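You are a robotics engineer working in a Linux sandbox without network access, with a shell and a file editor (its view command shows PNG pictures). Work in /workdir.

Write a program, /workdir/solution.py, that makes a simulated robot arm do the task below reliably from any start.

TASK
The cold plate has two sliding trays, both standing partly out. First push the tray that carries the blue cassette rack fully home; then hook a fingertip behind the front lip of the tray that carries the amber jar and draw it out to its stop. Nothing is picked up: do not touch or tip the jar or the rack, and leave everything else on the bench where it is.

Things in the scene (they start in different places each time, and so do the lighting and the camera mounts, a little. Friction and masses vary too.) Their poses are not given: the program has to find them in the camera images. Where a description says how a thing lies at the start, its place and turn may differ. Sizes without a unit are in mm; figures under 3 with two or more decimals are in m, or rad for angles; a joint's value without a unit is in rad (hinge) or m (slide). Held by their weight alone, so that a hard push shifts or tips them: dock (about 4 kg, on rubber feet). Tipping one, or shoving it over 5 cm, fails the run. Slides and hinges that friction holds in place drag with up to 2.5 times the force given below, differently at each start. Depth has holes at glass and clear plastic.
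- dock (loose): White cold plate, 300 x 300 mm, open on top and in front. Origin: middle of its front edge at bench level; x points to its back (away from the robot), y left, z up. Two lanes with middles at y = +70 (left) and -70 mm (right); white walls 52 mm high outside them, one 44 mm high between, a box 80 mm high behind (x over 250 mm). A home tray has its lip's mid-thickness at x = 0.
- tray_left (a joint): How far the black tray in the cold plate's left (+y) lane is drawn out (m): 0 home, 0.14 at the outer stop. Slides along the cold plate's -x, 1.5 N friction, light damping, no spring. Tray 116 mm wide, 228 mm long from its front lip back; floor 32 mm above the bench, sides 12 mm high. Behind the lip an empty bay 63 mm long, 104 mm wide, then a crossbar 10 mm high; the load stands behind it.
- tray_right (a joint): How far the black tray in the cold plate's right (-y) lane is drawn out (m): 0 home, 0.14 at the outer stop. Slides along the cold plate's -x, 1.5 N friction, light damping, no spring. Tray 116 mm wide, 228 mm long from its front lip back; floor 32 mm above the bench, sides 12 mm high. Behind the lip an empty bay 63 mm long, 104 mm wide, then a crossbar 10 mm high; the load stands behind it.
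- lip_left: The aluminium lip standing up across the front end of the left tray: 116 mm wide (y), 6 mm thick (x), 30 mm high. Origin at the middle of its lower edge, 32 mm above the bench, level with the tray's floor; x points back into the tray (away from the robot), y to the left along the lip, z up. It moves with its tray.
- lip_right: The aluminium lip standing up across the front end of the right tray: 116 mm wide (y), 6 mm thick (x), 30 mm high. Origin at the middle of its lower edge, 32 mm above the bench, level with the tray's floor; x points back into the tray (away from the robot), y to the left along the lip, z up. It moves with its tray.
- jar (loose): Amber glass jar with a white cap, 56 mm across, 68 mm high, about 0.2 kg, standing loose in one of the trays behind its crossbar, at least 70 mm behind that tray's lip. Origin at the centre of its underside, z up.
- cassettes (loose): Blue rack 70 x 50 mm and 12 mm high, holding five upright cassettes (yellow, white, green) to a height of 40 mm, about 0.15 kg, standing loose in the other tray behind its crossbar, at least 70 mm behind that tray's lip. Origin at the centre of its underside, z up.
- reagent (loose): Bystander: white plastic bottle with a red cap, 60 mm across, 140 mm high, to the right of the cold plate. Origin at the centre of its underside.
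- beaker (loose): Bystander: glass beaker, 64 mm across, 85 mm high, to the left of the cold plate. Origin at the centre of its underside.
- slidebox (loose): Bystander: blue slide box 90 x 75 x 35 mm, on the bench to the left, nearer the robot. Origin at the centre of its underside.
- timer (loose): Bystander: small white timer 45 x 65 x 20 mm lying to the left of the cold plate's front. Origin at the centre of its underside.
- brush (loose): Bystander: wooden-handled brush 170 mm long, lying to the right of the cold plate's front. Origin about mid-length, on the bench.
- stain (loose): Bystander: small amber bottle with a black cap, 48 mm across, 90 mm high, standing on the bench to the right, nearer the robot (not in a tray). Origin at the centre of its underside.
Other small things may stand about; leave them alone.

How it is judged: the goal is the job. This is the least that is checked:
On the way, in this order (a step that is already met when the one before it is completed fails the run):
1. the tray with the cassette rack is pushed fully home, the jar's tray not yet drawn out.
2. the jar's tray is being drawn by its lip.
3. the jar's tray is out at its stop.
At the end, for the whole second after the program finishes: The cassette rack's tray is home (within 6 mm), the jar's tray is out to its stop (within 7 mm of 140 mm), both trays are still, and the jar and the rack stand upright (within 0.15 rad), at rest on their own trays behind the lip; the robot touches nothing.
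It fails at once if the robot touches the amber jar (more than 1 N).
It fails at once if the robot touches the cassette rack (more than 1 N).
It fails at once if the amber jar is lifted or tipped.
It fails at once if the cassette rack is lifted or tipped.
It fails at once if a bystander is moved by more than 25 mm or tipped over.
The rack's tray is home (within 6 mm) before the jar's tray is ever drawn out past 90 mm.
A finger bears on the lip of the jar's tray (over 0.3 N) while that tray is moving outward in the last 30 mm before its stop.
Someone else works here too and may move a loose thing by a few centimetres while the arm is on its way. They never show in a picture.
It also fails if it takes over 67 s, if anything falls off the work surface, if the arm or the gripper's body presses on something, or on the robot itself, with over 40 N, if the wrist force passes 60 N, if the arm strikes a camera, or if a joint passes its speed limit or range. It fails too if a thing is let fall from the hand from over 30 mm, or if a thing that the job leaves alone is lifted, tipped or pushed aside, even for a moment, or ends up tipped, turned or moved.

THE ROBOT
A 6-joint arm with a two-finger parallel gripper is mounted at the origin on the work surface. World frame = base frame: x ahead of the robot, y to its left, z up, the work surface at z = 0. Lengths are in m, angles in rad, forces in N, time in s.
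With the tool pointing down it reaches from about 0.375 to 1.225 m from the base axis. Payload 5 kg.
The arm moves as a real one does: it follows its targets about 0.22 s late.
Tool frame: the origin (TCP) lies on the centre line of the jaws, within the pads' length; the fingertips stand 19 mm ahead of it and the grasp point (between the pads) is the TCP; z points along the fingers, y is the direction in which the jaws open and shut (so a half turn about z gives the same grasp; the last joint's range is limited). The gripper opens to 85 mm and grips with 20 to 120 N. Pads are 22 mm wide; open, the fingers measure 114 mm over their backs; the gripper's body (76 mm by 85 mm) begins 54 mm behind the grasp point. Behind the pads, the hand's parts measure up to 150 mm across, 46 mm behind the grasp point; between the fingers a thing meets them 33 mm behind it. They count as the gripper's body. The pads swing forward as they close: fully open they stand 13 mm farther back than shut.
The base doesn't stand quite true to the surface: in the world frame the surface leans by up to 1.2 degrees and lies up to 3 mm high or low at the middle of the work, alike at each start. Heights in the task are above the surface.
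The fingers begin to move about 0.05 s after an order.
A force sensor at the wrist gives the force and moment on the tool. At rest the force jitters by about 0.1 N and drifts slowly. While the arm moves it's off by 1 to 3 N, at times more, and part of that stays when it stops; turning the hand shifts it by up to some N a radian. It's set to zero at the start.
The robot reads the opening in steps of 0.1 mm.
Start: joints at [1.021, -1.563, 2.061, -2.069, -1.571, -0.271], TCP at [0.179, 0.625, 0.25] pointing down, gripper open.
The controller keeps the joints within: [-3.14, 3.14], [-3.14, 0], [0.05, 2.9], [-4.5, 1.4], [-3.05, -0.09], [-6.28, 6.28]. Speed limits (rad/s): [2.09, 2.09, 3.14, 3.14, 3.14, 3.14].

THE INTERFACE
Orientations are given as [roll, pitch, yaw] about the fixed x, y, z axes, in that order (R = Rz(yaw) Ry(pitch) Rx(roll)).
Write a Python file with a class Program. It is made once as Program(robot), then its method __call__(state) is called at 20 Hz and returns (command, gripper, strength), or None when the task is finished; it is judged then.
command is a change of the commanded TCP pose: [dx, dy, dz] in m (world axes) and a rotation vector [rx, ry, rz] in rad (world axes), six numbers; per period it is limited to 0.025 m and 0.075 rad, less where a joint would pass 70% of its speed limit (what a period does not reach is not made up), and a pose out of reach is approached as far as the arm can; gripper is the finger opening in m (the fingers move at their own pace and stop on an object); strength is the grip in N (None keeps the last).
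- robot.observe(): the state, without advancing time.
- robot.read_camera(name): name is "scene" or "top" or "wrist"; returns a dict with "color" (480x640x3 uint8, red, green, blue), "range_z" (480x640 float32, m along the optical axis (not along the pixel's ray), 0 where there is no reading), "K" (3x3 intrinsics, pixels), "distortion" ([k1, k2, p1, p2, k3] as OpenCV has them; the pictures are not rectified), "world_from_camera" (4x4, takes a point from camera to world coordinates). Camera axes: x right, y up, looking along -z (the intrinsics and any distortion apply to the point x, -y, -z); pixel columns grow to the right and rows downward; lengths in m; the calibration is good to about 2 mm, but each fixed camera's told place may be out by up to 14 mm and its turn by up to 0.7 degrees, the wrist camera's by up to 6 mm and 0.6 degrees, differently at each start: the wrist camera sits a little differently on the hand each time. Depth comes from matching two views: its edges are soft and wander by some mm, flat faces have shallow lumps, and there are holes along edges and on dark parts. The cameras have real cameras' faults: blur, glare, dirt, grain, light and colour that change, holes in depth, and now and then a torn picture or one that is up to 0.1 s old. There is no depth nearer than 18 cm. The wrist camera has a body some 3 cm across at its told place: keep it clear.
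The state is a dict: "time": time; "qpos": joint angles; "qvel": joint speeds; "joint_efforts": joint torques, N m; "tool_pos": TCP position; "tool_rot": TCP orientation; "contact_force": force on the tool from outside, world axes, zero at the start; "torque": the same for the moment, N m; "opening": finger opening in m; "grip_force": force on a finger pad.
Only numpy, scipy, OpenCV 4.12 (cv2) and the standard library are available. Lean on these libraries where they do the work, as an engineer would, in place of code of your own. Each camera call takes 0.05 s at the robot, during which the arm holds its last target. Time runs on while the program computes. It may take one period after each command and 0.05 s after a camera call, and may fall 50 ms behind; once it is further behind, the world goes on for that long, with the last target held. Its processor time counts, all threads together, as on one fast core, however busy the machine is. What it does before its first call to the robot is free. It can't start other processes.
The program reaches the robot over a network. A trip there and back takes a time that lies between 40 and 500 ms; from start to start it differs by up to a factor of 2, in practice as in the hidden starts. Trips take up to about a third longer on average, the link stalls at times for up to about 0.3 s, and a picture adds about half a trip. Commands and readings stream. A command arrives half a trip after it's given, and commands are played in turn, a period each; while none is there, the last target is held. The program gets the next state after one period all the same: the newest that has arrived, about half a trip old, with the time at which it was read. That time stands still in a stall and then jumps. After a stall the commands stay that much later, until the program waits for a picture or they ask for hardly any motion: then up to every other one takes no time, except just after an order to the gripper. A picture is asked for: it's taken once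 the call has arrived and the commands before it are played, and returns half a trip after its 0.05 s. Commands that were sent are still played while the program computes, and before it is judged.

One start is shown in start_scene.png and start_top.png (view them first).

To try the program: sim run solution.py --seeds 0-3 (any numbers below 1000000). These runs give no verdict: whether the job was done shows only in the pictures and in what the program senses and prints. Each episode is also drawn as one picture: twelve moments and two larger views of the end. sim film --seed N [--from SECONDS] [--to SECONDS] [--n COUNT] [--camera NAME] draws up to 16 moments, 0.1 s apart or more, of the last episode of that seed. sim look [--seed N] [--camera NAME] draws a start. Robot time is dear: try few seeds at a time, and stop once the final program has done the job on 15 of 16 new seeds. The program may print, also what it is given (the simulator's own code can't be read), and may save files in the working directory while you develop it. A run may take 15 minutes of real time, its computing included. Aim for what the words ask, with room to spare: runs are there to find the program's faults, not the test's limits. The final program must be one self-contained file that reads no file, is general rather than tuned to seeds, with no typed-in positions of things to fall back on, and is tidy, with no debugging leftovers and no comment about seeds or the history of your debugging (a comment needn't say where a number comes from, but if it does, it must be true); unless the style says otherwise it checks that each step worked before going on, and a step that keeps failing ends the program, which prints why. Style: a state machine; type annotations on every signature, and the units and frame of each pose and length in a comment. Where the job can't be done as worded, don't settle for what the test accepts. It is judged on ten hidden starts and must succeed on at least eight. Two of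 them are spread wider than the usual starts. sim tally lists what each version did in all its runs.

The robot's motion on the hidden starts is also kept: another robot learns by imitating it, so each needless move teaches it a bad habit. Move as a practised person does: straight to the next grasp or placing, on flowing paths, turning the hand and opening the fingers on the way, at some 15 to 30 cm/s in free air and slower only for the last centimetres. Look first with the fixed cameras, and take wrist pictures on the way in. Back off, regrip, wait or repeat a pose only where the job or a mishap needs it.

View /workdir/start_scene.png

View /workdir/start_top.png

```bash
cd /workdir; ls -la; sim --help; nproc; python3 -c "import cv2,scipy,numpy;print(cv2.__version__,scipy.__version__,numpy.__version__)"
```

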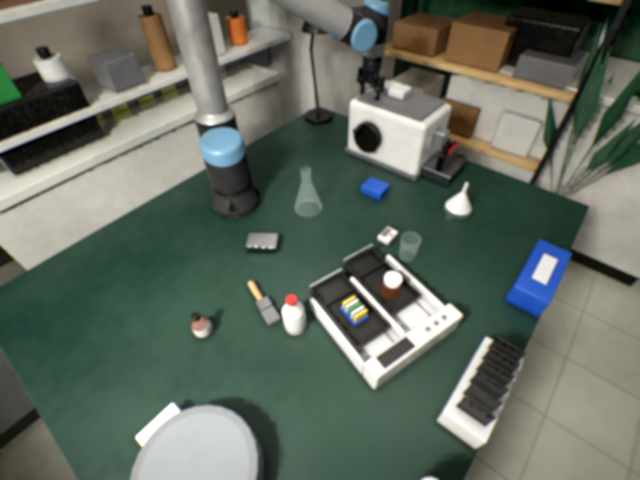

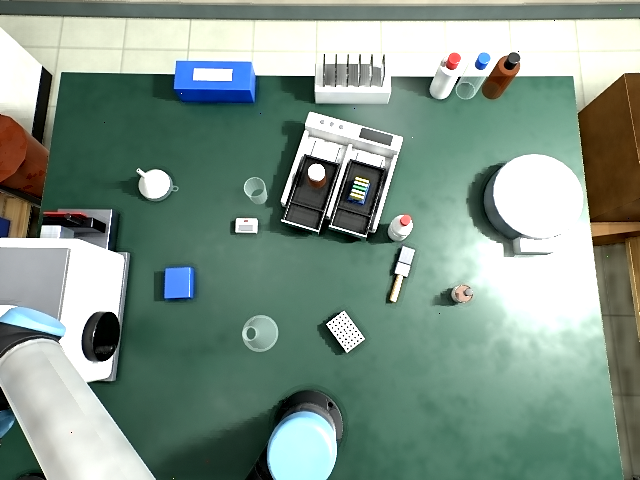

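```text
total 720
drwxr-xr-x  3 agent agent   4096 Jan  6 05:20 .
drwxr-xr-x 23 root  root    4096 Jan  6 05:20 ..
drwxr-xr-x  2 agent agent   4096 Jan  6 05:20 pics
-rw-r--r--  1 agent agent 390675 Jan  1  1970 start_scene.png
-rw-r--r--  1 agent agent 330503 Jan  1  1970 start_top.png
usage: sim [-h] {run,look,film,tally} ...

positional arguments:
  {run,look,film,tally}

options:
  -h, --help            show this help message and exit
4
4.12.0 1.16.1 2.3.5
```

```bash
cd /workdir; for c in run look film tally; do sim $c --help; done; sim look --seed 1; sim look --seed 2 --camera top; ls pics
```

```text
usage: sim run [-h] [--seeds SEEDS] [--film] program

positional arguments:
  program

options:
  -h, --help     show this help message and exit
  --seeds SEEDS
  --film
usage: sim look [-h] [--seed SEED] [--camera CAMERA]

options:
  -h, --help       show this help message and exit
  --seed SEED
  --camera CAMERA
usage: sim film [-h] [--seed SEED] [--from START] [--to STOP] [--n N]
                [--camera CAMERA]

options:
  -h, --help       show this help message and exit
  --seed SEED
  --from START
  --to STOP
  --n N
  --camera CAMERA
usage: sim tally [-h] [program]

positional arguments:
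  program

options:
  -h, --help  show this help message and exit
picture: /workdir/pics/look_1.png
picture: /workdir/pics/look_2.png
look_1.png
look_2.png
```

View /workdir/pics/look_1.png

View /workdir/pics/look_2.png

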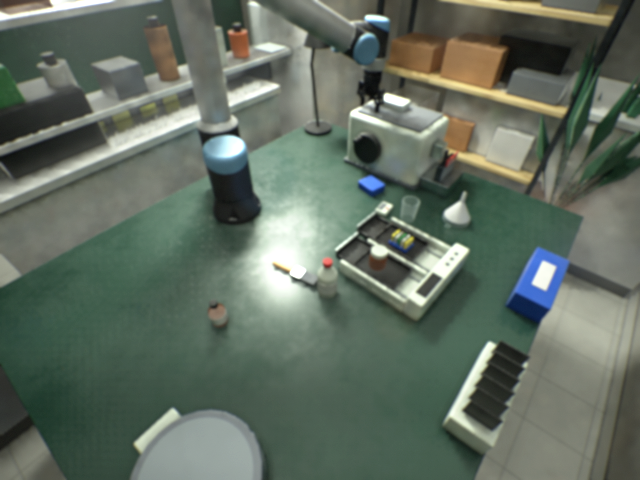

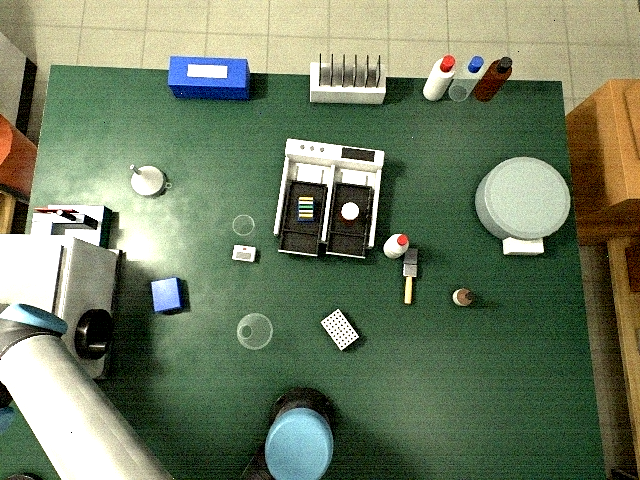

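```bash
cd /workdir; mkdir -p data; cat > cap.py <<'E'
import numpy as np, pickle, time
class Program:
    def __init__(s, robot): s.r=robot
    def __call__(s, st):
        d={'st':st}
        for n in ('top','scene','wrist'):
            d[n]=s.r.read_camera(n); print(n, s.r.observe()['time'])
        d['top2']=s.r.read_camera('top')
        f='data/cap_%d.pkl'%(time.time()*1000)
        pickle.dump(d,open(f,'wb')); print(f, st)
        for n in ('top','scene','wrist'): print(n,d[n]['K'],d[n]['distortion'],d[n]['world_from_camera'])
        return None
E
sim run cap.py --seeds 0-3; ls data
```

```text
seed 0: ran (2.81 s)
  peaks (forces smoothed over 0.04 s; joint_speed as a share of its limit): {'wrist_N': 0.02, 'joint_speed': 0.0}
  printed:
    top 0.2833
    scene 0.6583
    wrist 1.0167
    data/cap_1799212899719.pkl {'time': 0.0, 'qpos': array([ 1.02098322, -1.56330914,  2.06123178, -2.06879372, -1.57080009,
           -0.27104327]), 'qvel': array([ 0.00132473, -0.00048073, -0.00229292, -0.00064378, -0.00144574,
           -0.00016454]), 'joint_efforts': array([ 5.25700064e-01, -4.28215733e+01, -4.12630403e+01, -4.11237085e+00,
            4.86039954e-03,  7.04176872e-03]), 'tool_pos': array([0.17889186, 0.62489707, 0.25033136]), 'tool_rot': array([ 3.14156901e+00, -7.10151718e-05,  1.29202648e+00]), 'contact_force': array([0., 0., 0.]), 'torque': array([-7.63415985e-05, -1.07415068e-03,  6.49764917e-04]), 'grip_force': 0.0, 'opening': 0.085384}
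    top [[399.1   0.  322.9]
     [  0.  399.1 250.5]
     [  0.    0.    1. ]] [0.0277 0.     0.     0.     0.    ] [[-0.01296272  0.9805732  -0.19572473  0.26696531]
     [-0.99990594 -0.01358907 -0.00185761 -0.0542456 ]
     [-0.00448124  0.19568224  0.98065712  1.19118355]
     [ 0.          0.          0.          1.        ]]
    scene [[332.28571429   0.         325.78571429]
     [  0.         332.28571429 260.64285714]
     [  0.           0.           1.        ]] [-0.0284  0.      0.      0.      0.    ] [[ 0.76788667 -0.48722002  0.41589268  0.92464059]
     [ 0.64047225  0.57172041 -0.51276805 -0.59077441]
     [ 0.01205653  0.66011547  0.75106738  0.87039887]
     [ 0.          0.          0.          1.        ]]
    wrist [[490.84   0.   316.42]
     [  0.   490.84 217.2 ]
     [  0.     0.     1.  ]] [0. 0. 0. 0. 0.] [[ 9.61337335e-01  2.60728825e-01  8.86059162e-02  2.18667275e-01]
     [-2.75372967e-01  9.09618047e-01  3.11070310e-01  7.00382476e-01]
     [ 5.07455917e-04 -3.23443177e-01  9.46247459e-01  3.74022572e-01]
     [ 0.00000000e+00  0.00000000e+00  0.00000000e+00  1.00000000e+00]]
seed 1: ran (2.76 s)
  peaks (forces smoothed over 0.04 s; joint_speed as a share of its limit): {'wrist_N': 0.02, 'joint_speed': 0.0}
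  printed:
    top 0.25
    scene 0.6167
    wrist 0.9917
    data/cap_1799212898549.pkl {'time': 0.0, 'qpos': array([ 1.02100341, -1.56329063,  2.06120362, -2.06881383, -1.57079439,
           -0.27098985]), 'qvel': array([-6.65930240e-05,  5.00057378e-04, -1.99617351e-03,  1.09847297e-04,
            2.42587822e-03,  1.59098817e-03]), 'joint_efforts': array([ 5.29533347e-01, -4.28447532e+01, -4.12542914e+01, -4.10974571e+00,
            2.43939592e-02,  1.64322650e-02]), 'tool_pos': array([0.17888944, 0.62492029, 0.25033969]), 'tool_rot': array([ 3.14156655e+00, -1.01213799e-04,  1.29199326e+00]), 'contact_force': array([0., 0., 0.]), 'torque': array([0.01245002, 0.00829953, 0.0046913 ]), 'grip_force': 0.0, 'opening': 0.085384}
    top [[399.1   0.  322.9]
     [  0.  399.1 250.5]
     [  0.    0.    1. ]] [0.0277 0.     0.     0.     0.    ] [[-0.04136378  0.97801028 -0.20441361  0.23943532]
     [-0.9989407  -0.04460915 -0.011292   -0.04073205]
     [-0.0201624   0.20372999  0.97881948  1.20572036]
     [ 0.          0.          0.          1.        ]]
    scene [[332.28571429   0.         325.78571429]
     [  0.         332.28571429 260.64285714]
     [  0.           0.           1.        ]] [-0.0284  0.      0.      0.      0.    ] [[ 0.77675214 -0.46932666  0.41998643  0.93130366]
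     [ 0.62947752  0.55697895 -0.54178641 -0.60960297]
     [ 0.02035121  0.68520576  0.72806517  0.8243177 ]
     [ 0.          0.          0.          1.        ]]
    wrist [[490.84   0.   316.42]
     [  0.   490.84 217.2 ]
     [  0.     0.     1.  ]] [0. 0. 0. 0. 0.] [[ 9.61337359e-01  2.60728727e-01  8.86059406e-02  2.18667590e-01]
     [-2.75372883e-01  9.09618137e-01  3.11070121e-01  7.00382422e-01]
     [ 5.07346161e-04 -3.23443002e-01  9.46247519e-01  3.74022798e-01]
     [ 0.00000000e+00  0.00000000e+00  0.00000000e+00  1.00000000e+00]]
seed 2: ran (3.26 s)
  peaks (forces smoothed over 0.04 s; joint_speed as a share of its limit): {'wrist_N': 0.02, 'joint_speed': 0.0}
  printed:
    top 0.3417
    scene 0.8333
    wrist 1.325
    data/cap_1799212899142.pkl {'time': 0.0, 'qpos': array([ 1.02103059, -1.56328994,  2.06121661, -2.06879561, -1.57081636,
           -0.27097365]), 'qvel': array([-0.00031749, -0.00075611,  0.00100136,  0.00091951,  0.00145099,
           -0.00164395]), 'joint_efforts': array([ 5.25763566e-01, -4.28603349e+01, -4.12637311e+01, -4.11272325e+00,
            6.46436684e-03, -1.27621907e-02]), 'tool_pos': array([0.17887129, 0.62491185, 0.25032899]), 'tool_rot': array([ 3.14155392e+00, -6.46005117e-05,  1.29200424e+00]), 'contact_force': array([0., 0., 0.]), 'torque': array([-0.00019112,  0.00180872,  0.00136394]), 'grip_force': 0.0, 'opening': 0.085384}
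    top [[399.1   0.  322.9]
     [  0.  399.1 250.5]
     [  0.    0.    1. ]] [0.0277 0.     0.     0.     0.    ] [[ 0.01284793  0.97904859 -0.20322103  0.25775038]
     [-0.99971256  0.01669143  0.01721023 -0.02768006]
     [ 0.0202417   0.2029415   0.97898162  1.22020146]
     [ 0.          0.          0.          1.        ]]
    scene [[332.28571429   0.         325.78571429]
     [  0.         332.28571429 260.64285714]
     [  0.           0.           1.        ]] [-0.0284  0.      0.      0.      0.    ] [[ 0.76335096 -0.48607194  0.42547547  0.94158104]
     [ 0.64598259  0.57575202 -0.50121463 -0.57805271]
     [-0.001342    0.65745242  0.75349487  0.84845414]
     [ 0.          0.          0.          1.        ]]
    wrist [[490.84   0.   316.42]
     [  0.   490.84 217.2 ]
     [  0.     0.     1.  ]] [0. 0. 0. 0. 0.] [[ 9.61337366e-01  2.60728735e-01  8.86058415e-02  2.18668891e-01]
     [-2.75372858e-01  9.09618115e-01  3.11070207e-01  7.00381971e-01]
     [ 5.07463061e-04 -3.23443058e-01  9.46247500e-01  3.74023398e-01]
     [ 0.00000000e+00  0.00000000e+00  0.00000000e+00  1.00000000e+00]]
seed 3: ran (2.76 s)
  peaks (forces smoothed over 0.04 s; joint_speed as a share of its limit): {'wrist_N': 0.02, 'joint_speed': 0.0}
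  printed:
    top 0.2583
    scene 0.625
    wrist 0.9917
    data/cap_1799212899448.pkl {'time': 0.0, 'qpos': array([ 1.021011  , -1.56329357,  2.06119644, -2.0687979 , -1.57076721,
           -0.27100049]), 'qvel': array([-6.48832412e-04,  1.15064819e-03, -5.78994742e-05,  1.32000787e-03,
           -1.65587297e-04, -1.17146895e-03]), 'joint_efforts': array([ 5.10968652e-01, -4.28865138e+01, -4.12677135e+01, -4.09289159e+00,
            1.48058713e-02, -2.56393223e-03]), 'tool_pos': array([0.17887809, 0.62492497, 0.25034408]), 'tool_rot': array([-3.14159102e+00, -1.02901979e-04,  1.29201150e+00]), 'contact_force': array([0., 0., 0.]), 'torque': array([-0.00980121,  0.00153514,  0.00747171]), 'grip_force': 0.0, 'opening': 0.085384}
    top [[399.1   0.  322.9]
     [  0.  399.1 250.5]
     [  0.    0.    1. ]] [0.0277 0.     0.     0.     0.    ] [[ 0.02346825  0.98512371 -0.17023667  0.26985603]
     [-0.99969969  0.0219233  -0.01094971 -0.04397614]
     [-0.00705467  0.17044251  0.98534237  1.21944362]
     [ 0.          0.          0.          1.        ]]
    scene [[332.28571429   0.         325.78571429]
     [  0.         332.28571429 260.64285714]
     [  0.           0.           1.        ]] [-0.0284  0.      0.      0.      0.    ] [[ 0.7610427  -0.49278013  0.42187884  0.94339175]
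     [ 0.64867291  0.57195652 -0.50208486 -0.59169654]
     [ 0.00612109  0.65576939  0.75493645  0.85025073]
     [ 0.          0.          0.          1.        ]]
    wrist [[490.84   0.   316.42]
     [  0.   490.84 217.2 ]
     [  0.     0.     1.  ]] [0. 0. 0. 0. 0.] [[ 9.61337371e-01  2.60728666e-01  8.86059896e-02  2.18667571e-01]
     [-2.75372840e-01  9.09618105e-01  3.11070251e-01  7.00382261e-01]
     [ 5.07319190e-04 -3.23443141e-01  9.46247471e-01  3.74022614e-01]
     [ 0.00000000e+00  0.00000000e+00  0.00000000e+00  1.00000000e+00]]
4 run
cap_1799212898549.pkl
cap_1799212899142.pkl
cap_1799212899448.pkl
cap_1799212899719.pkl
```

```bash
cd /workdir; cat > viz.py <<'E'
import numpy as np, cv2, pickle, glob
def cloud(im):
    h,w=im['range_z'].shape
    u,v=np.meshgrid(np.arange(w),np.arange(h))
    n=cv2.undistortPoints(np.stack([u,v],-1).reshape(-1,1,2).astype(np.float32),im['K'],np.array(im['distortion'])).reshape(h,w,2)
    z=im['range_z']; p=np.stack([n[...,0]*z,-n[...,1]*z,-z],-1)
    T=im['world_from_camera']; return p@T[:3,:3].T+T[:3,3]
def hm(im,lo=-0.02,hi=0.12):
    P=cloud(im); c=cv2.applyColorMap((np.clip((P[...,2]-lo)/(hi-lo),0,1)*255).astype(np.uint8),cv2.COLORMAP_TURBO); c[im['range_z']==0]=0; return c
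if __name__=='__main__':
    rows=[]
    for f in sorted(glob.glob('data/cap_*.pkl')):
        d=pickle.load(open(f,'rb')); im=d['top']
        a=im['color'][90:290,230:450,::-1]; b=hm(im)[90:290,230:450]
        rows.append(cv2.resize(np.vstack([a,b]),None,fx=2.2,fy=2.2,interpolation=cv2.INTER_CUBIC))
    cv2.imwrite('pics/v.png',np.hstack(rows))
    cv2.imwrite('pics/w.png',np.vstack([np.hstack([d[n]['color'][...,::-1],hm(d[n],-.02,.3)]) for n in('wrist','scene','top')]))
E
python3 viz.py
```

View /workdir/pics/v.png

View /workdir/pics/w.png

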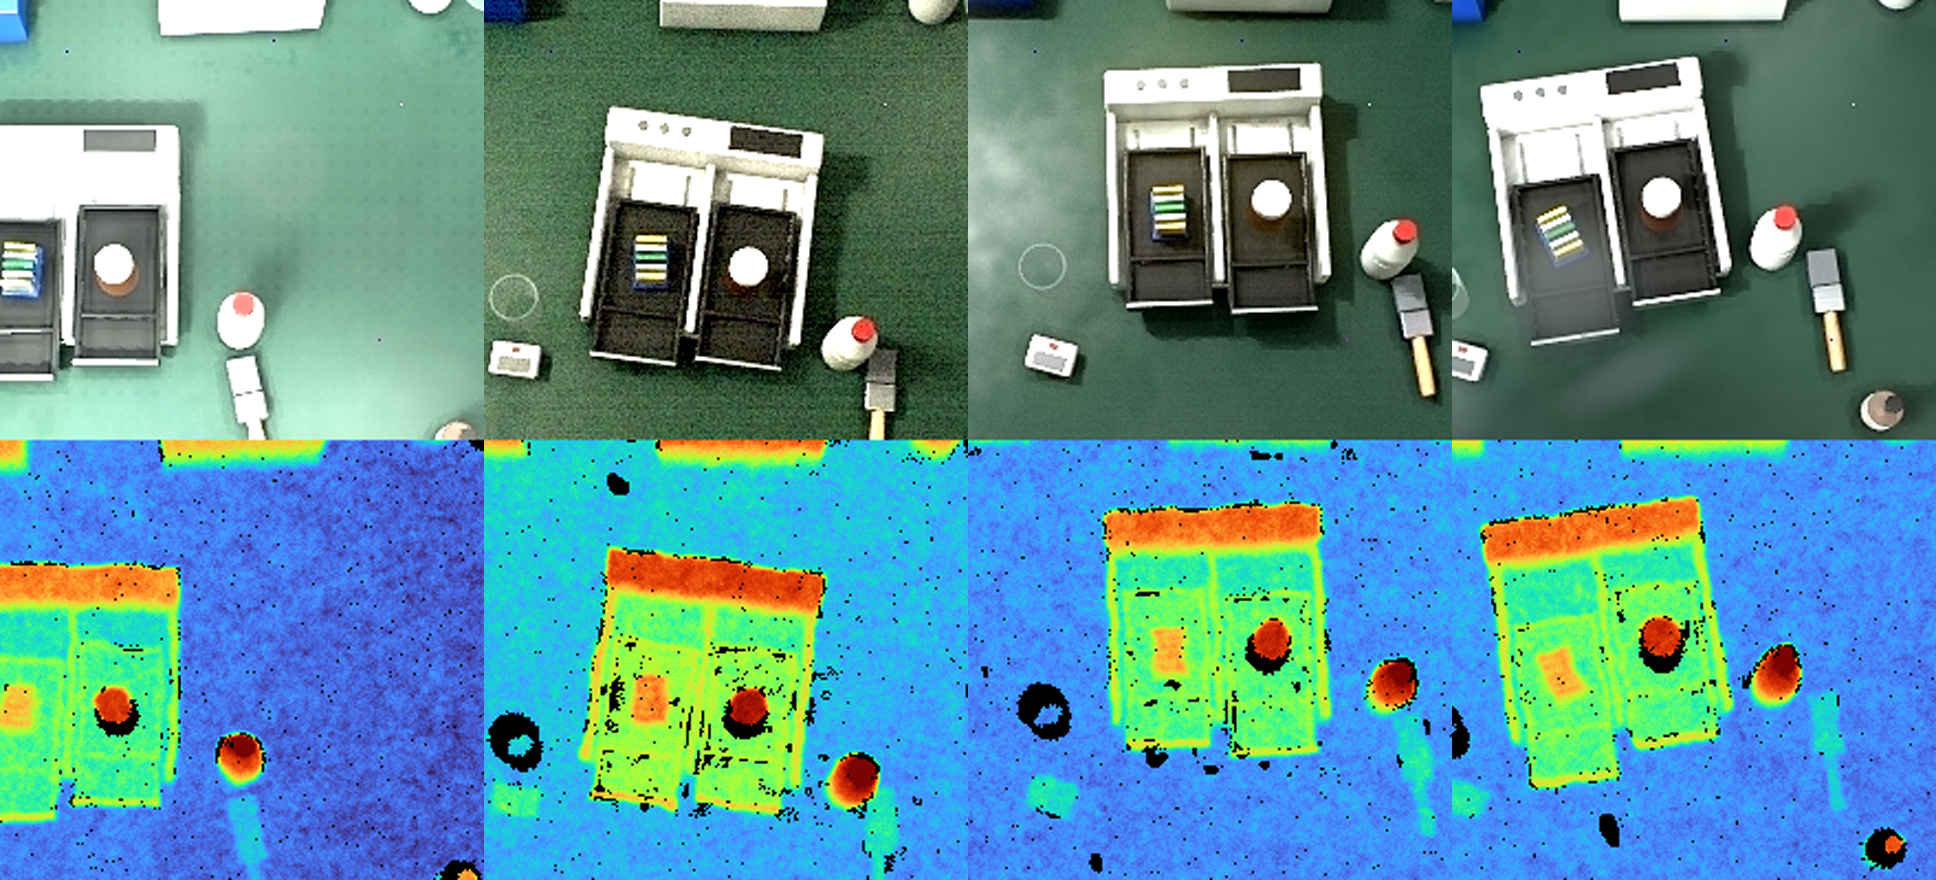

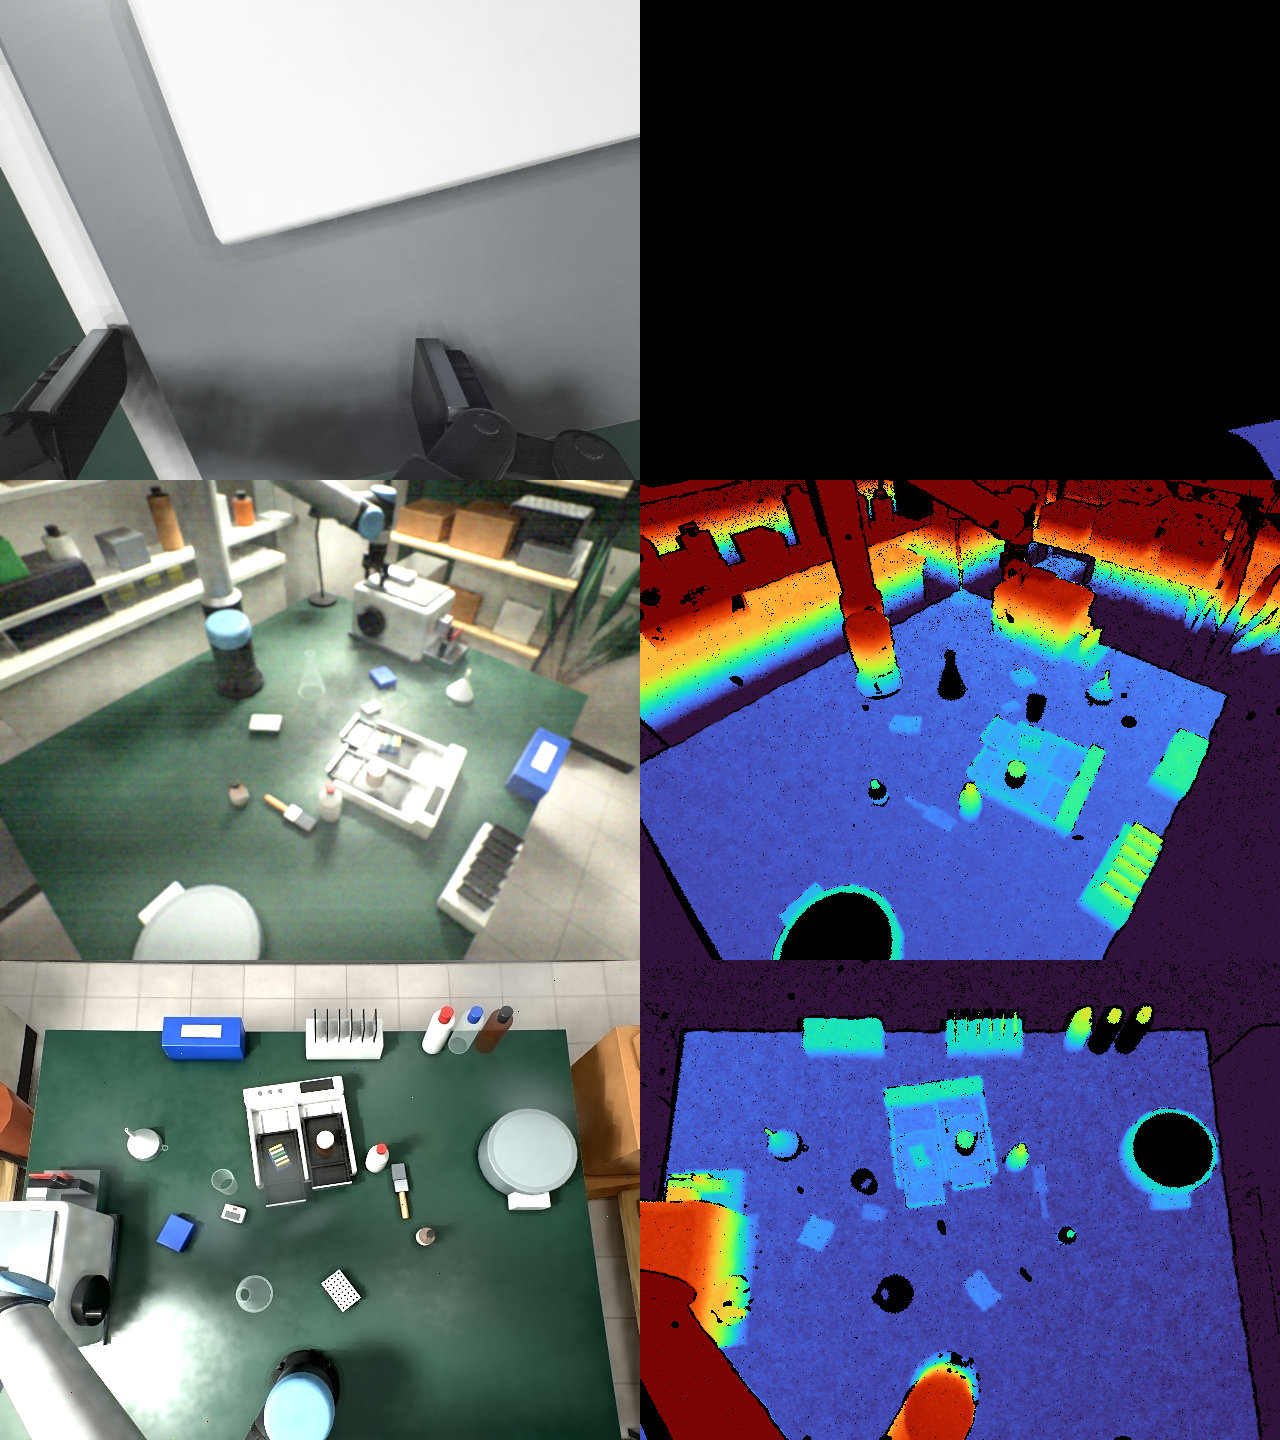

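```bash
cd /workdir; cat > t1.py <<'E'
from viz import *
import time
def plane(P,ok):
    Q=P[ok&(np.abs(P[...,2])<0.05)&(P[...,0]>0.2)&(P[...,0]<1.0)&(np.abs(P[...,1])<0.5)][::7]
    A=np.c_[Q[:,:2],np.ones(len(Q))]; c=np.array([0,0,np.median(Q[:,2])])
    for t in (.025,.012,.008,.006,.005):
        m=np.abs(A@c-Q[:,2])<t; c=np.linalg.lstsq(A[m],Q[m,2],rcond=None)[0]
    return c,np.std((A@c-Q[:,2])[m])
for f in sorted(glob.glob('data/cap_*.pkl')):
    d=pickle.load(open(f,'rb'))
    for n in('top','scene'):
        im=d[n];P=cloud(im);ok=im['range_z']>0
        c,s=plane(P,ok);print(n,c.round(4),s,c@[.6,0,1])
    H=P[...,2]-P[...,:2]@c[:2]-c[2]
    m=ok&(P[...,0]>0.0)&(P[...,0]<.5)&(P[...,1]>.45)&(P[...,1]<.8)&(H>.05)&(H<.3)
    print(np.histogram(H[m],np.arange(.15,.3,.01))[0])
    m&=H>.19; print(P[m].min(0),P[m].max(0))
cv2.imwrite('pics/v.png',cv2.resize(np.hstack([im['color'][40:240,280:500,::-1],hm(im,.1,.3)[40:240,280:500]]),None,fx=4,fy=4,interpolation=cv2.INTER_CUBIC))
E
python3 t1.py
```

View /workdir/pics/v.png

```text
top [ 0.0051  0.0163 -0.0023] 0.002530892693657092 0.0007410543098957372
scene [ 0.0113  0.0114 -0.0066] 0.0021391146801470074 0.00022026516590491207
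[204 223 268 256 223 220 254 277 391 704 689 102 182  50]
[0.10232471 0.52997543 0.1920433 ] [0.48420334 0.7944699  0.30287648]
top [0.0127 0.0078 0.0069] 0.0025247605881913208 0.014491907590587105
scene [ 0.0092  0.0171 -0.0023] 0.002176138023059823 0.0032643462632823412
[207 219 292 264 217 228 238 296 425 868 626 105 133 115]
[0.0883771  0.55696264 0.19943012] [0.47746425 0.79943026 0.30961889]
top [ 0.0064 -0.0022  0.002 ] 0.002514005935511948 0.005827284324979197
scene [ 0.0114  0.0012 -0.0094] 0.002201669321393314 -0.0025503406884389993
[214 261 257 283 216 218 227 283 459 773 649 101 141  62]
[0.0981501  0.54541557 0.18372897] [0.47712564 0.79716219 0.29371911]
top [0.0061 0.0073 0.0027] 0.0025068914834477144 0.006392257744062603
scene [0.0015 0.0147 0.0171] 0.0021980042161727983 0.01795156809483146
[201 245 275 280 223 231 220 282 413 959 595 102 126 109]
[0.10266131 0.54797288 0.21565907] [0.48150204 0.7987783  0.32601222]
```

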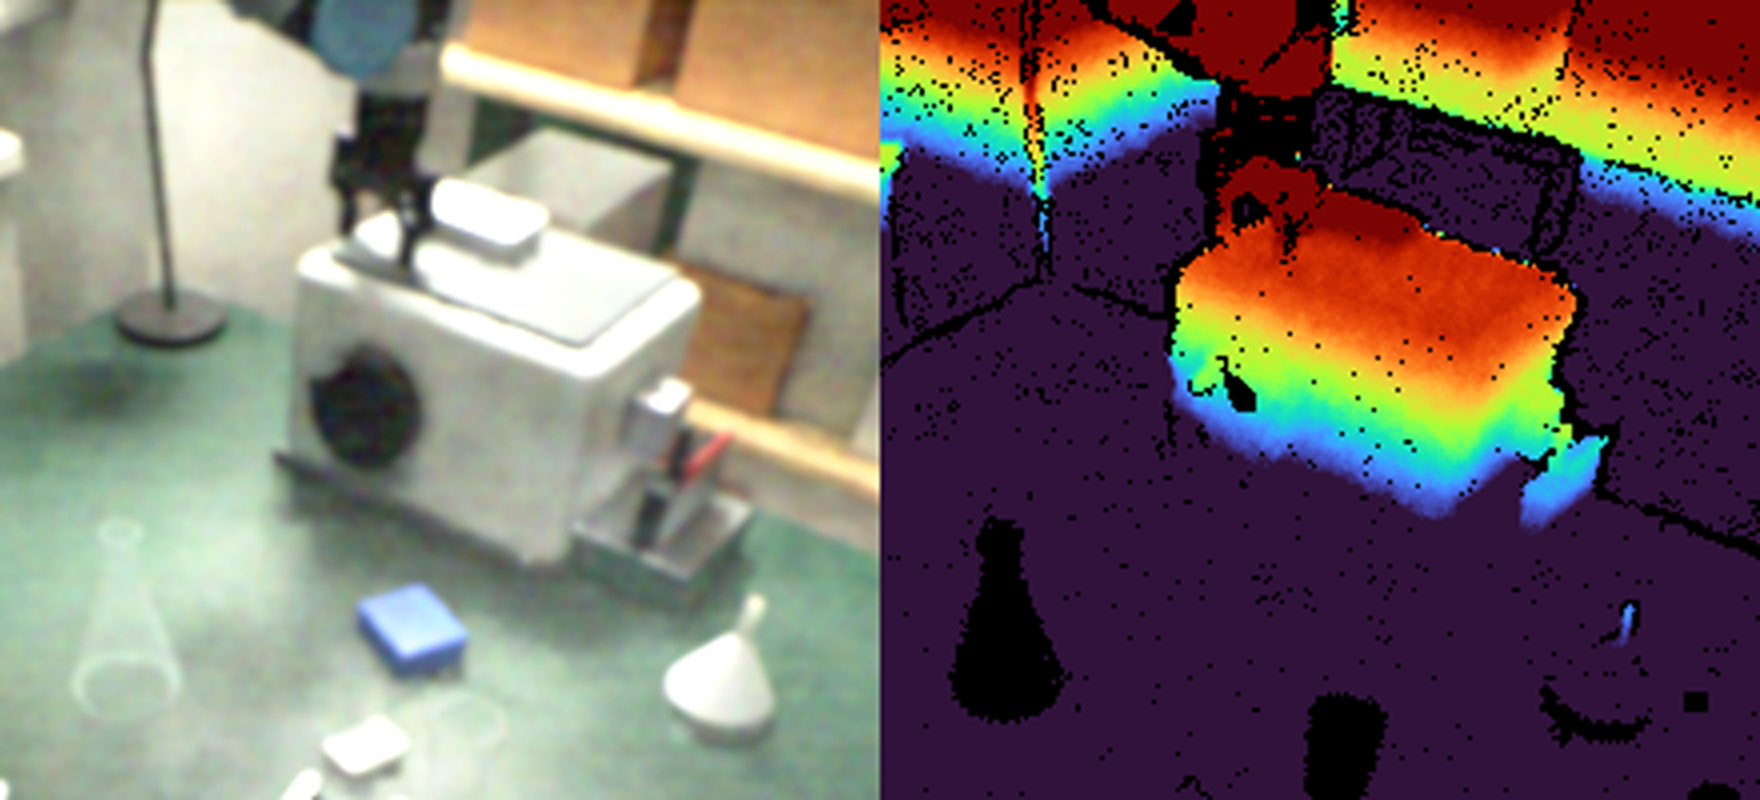

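```bash
cd /workdir; cat > per.py <<'E'
from viz import *
import time
def plane(P,ok):
    Q=P[ok&(np.abs(P[...,2])<0.05)&(P[...,0]>0.2)&(P[...,0]<1.0)&(np.abs(P[...,1])<0.5)][::7]
    A=np.c_[Q[:,:2],np.ones(len(Q))]; c=np.array([0,0,np.median(Q[:,2])])
    for t in (.025,.012,.008,.006,.005):
        m=np.abs(A@c-Q[:,2])<t; c=np.linalg.lstsq(A[m],Q[m,2],rcond=None)[0]
    return c
def grid(xy,h,lo,shape,cell):
    ij=np.floor((xy-lo)/cell).astype(int); m=((ij>=0)&(ij<shape)).all(1); k=ij[m,0]*shape[1]+ij[m,1]
    n=np.bincount(k,minlength=shape[0]*shape[1]).reshape(shape); s=np.bincount(k,h[m],shape[0]*shape[1]).reshape(shape)
    return s.astype(np.float32),n.astype(np.float32)
def coarse(im):
    P=cloud(im);ok=im['range_z']>0;c=plane(P,ok);P=P[ok];h=P[:,2]-P[:,:2]@c[:2]-c[2]
    cell=.005;lo=np.array([.2,-.6]);s,n=grid(P[:,:2],np.clip(h,0,.09),lo,(200,240),cell)
    H=cv2.GaussianBlur(s,(0,0),.7)/(cv2.GaussianBlur(n,(0,0),.7)+1e-6)
    g=(np.arange(101)-50)*cell;X,Y=np.meshgrid(g,g,indexing='ij');best=(9,)
    for a in np.radians(np.arange(-60,61,3)):
        x=X*np.cos(a)+Y*np.sin(a)+.15;y=np.abs(-X*np.sin(a)+Y*np.cos(a))
        T=np.where((x>0)&(x<.3)&(y<.15),np.where(x>.25,.08,np.where(y>.138,.05,.033)),0).astype(np.float32)
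        M=((x>0)&(x<.32)&(y<.17)).astype(np.float32)
        r=cv2.matchTemplate(H,T,cv2.TM_SQDIFF,mask=M)/M.sum();v,_,l,_=cv2.minMaxLoc(r)
        if v<best[0]:best=(v,a,lo+(np.array(l[::-1])+50.5)*cell-.15*np.array([np.cos(a),np.sin(a)]))
    return best,c,P,h
if __name__=='__main__':
  out=[]
  for f in sorted(glob.glob('data/cap_*.pkl')):
    d=pickle.load(open(f,'rb'));t=time.process_time();(v,a,o),c,P,h=coarse(d['top']);print(v**.5,a,o,time.process_time()-t)
E
python3 per.py
cat > ex.py <<'E'
import numpy as np, pickle, time, sys, cv2
from scipy.spatial.transform import Rotation as Ro
E
sed -n '/^def cloud/,/^def hm/p' viz.py | head -n -1 >> ex.py; sed -n '/^def plane/,/^if __name/p' per.py | head -n -1 >> ex.py
cat >> ex.py <<'E'
class Program:
    def __init__(s,r): s.r=r; s.g=s.run(); s.log=[]; s.grip=.085; s.pics=[]
    def __call__(s,st):
        s.st=st
        c=next(s.g,None)
        if c is None:
            f='data/ex_%d.pkl'%(time.time()*1000); pickle.dump((s.log,s.pics,s.meta),open(f,'wb')); print(f); return None
        s.log.append((st,s.p.copy())); return c,s.grip,20
    def go(s,p,yaw,T):
        p0=s.p.copy();y0=s.yaw;n=int(T*20)
        for i in range(1,n+1):
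            u=i/n;u=u*u*(3-2*u);q=p0+(p-p0)*u;y=y0+(yaw-y0)*u
            c=np.r_[q-s.p,0,0,y-s.yaw];s.p=q;s.yaw=y;yield c
    def wait(s,n):
        for i in range(n): yield np.zeros(6)
    def pic(s,n='wrist'): s.pics.append((n,s.r.read_camera(n),s.r.observe(),s.p.copy()))
    def run(s):
        s.p=s.st['tool_pos'].copy();s.yaw=s.st['tool_rot'][2]
        s.pic('top');(v,a,o),c,P,h=coarse(s.pics[0][1]);s.meta=(a,o,c)
        W=lambda x,y,z:np.r_[o+[x*np.cos(a)-y*np.sin(a),x*np.sin(a)+y*np.cos(a)],z+.005]
        yield from s.go(s.p+[0,0,.04],s.yaw,.5); s.grip=0
        yield from s.go(W(-.04,0.0,.27),a,2.5); s.pic(); yield from s.wait(10); s.pic()
        yield from s.go(W(-.09,.06,.20),a,1); s.pic(); yield from s.wait(10); s.pic()
        yield from s.go(W(-.03,-.05,.14),a,1); yield from s.wait(10); s.pic()
        yield from s.go(W(-.14,.07,.14),a,1)
        yield from s.go(W(-.14,.07,.066),a,1)
        yield from s.go(W(-.045,.07,.066),a,2.5)
        f0=s.st['contact_force'].copy();d=W(1,0,0)-W(0,0,0)
        for i in range(140):
            if -(s.st['contact_force']-f0)@d>8: break
            s.p=s.p+d*.0005; yield np.r_[d*.0005,0,0,0]
        yield from s.wait(20)
        yield from s.go(s.p-d*.02,a,1)
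        yield from s.go(W(-.03,0,.16),a,1); yield from s.wait(10); s.pic()
E
sim run ex.py --seeds 1-2
```

```text
0.01651293751534869 -0.05235987755982989 [0.51770557 0.16535039] 0.58747928
0.016825698639983545 -0.10471975511965978 [ 0.53332172 -0.05182073] 0.47344664999999986
0.017005478009048225 0.05235987755982989 [ 0.58270557 -0.09535039] 0.46437795000000004
0.017391746614639433 0.15707963267948966 [ 0.59934675 -0.00596517] 0.4611114999999999
seed 1: ran (22.33 s, 0.17 s of it while the program computed)
  peaks (forces smoothed over 0.04 s; joint_speed as a share of its limit): {'wrist_N': 28.51, 'joint_speed': 0.32}
  printed:
    data/ex_1799213033518.pkl
seed 2: ran (21.32 s, 0.16 s of it while the program computed)
  peaks (forces smoothed over 0.04 s; joint_speed as a share of its limit): {'wrist_N': 53.52, 'joint_speed': 0.51}
  printed:
    data/ex_1799213033124.pkl
seed 1 drawn, picture: /workdir/pics/film_6_1.png
seed 2 drawn, picture: /workdir/pics/film_6_2.png
2 run
```

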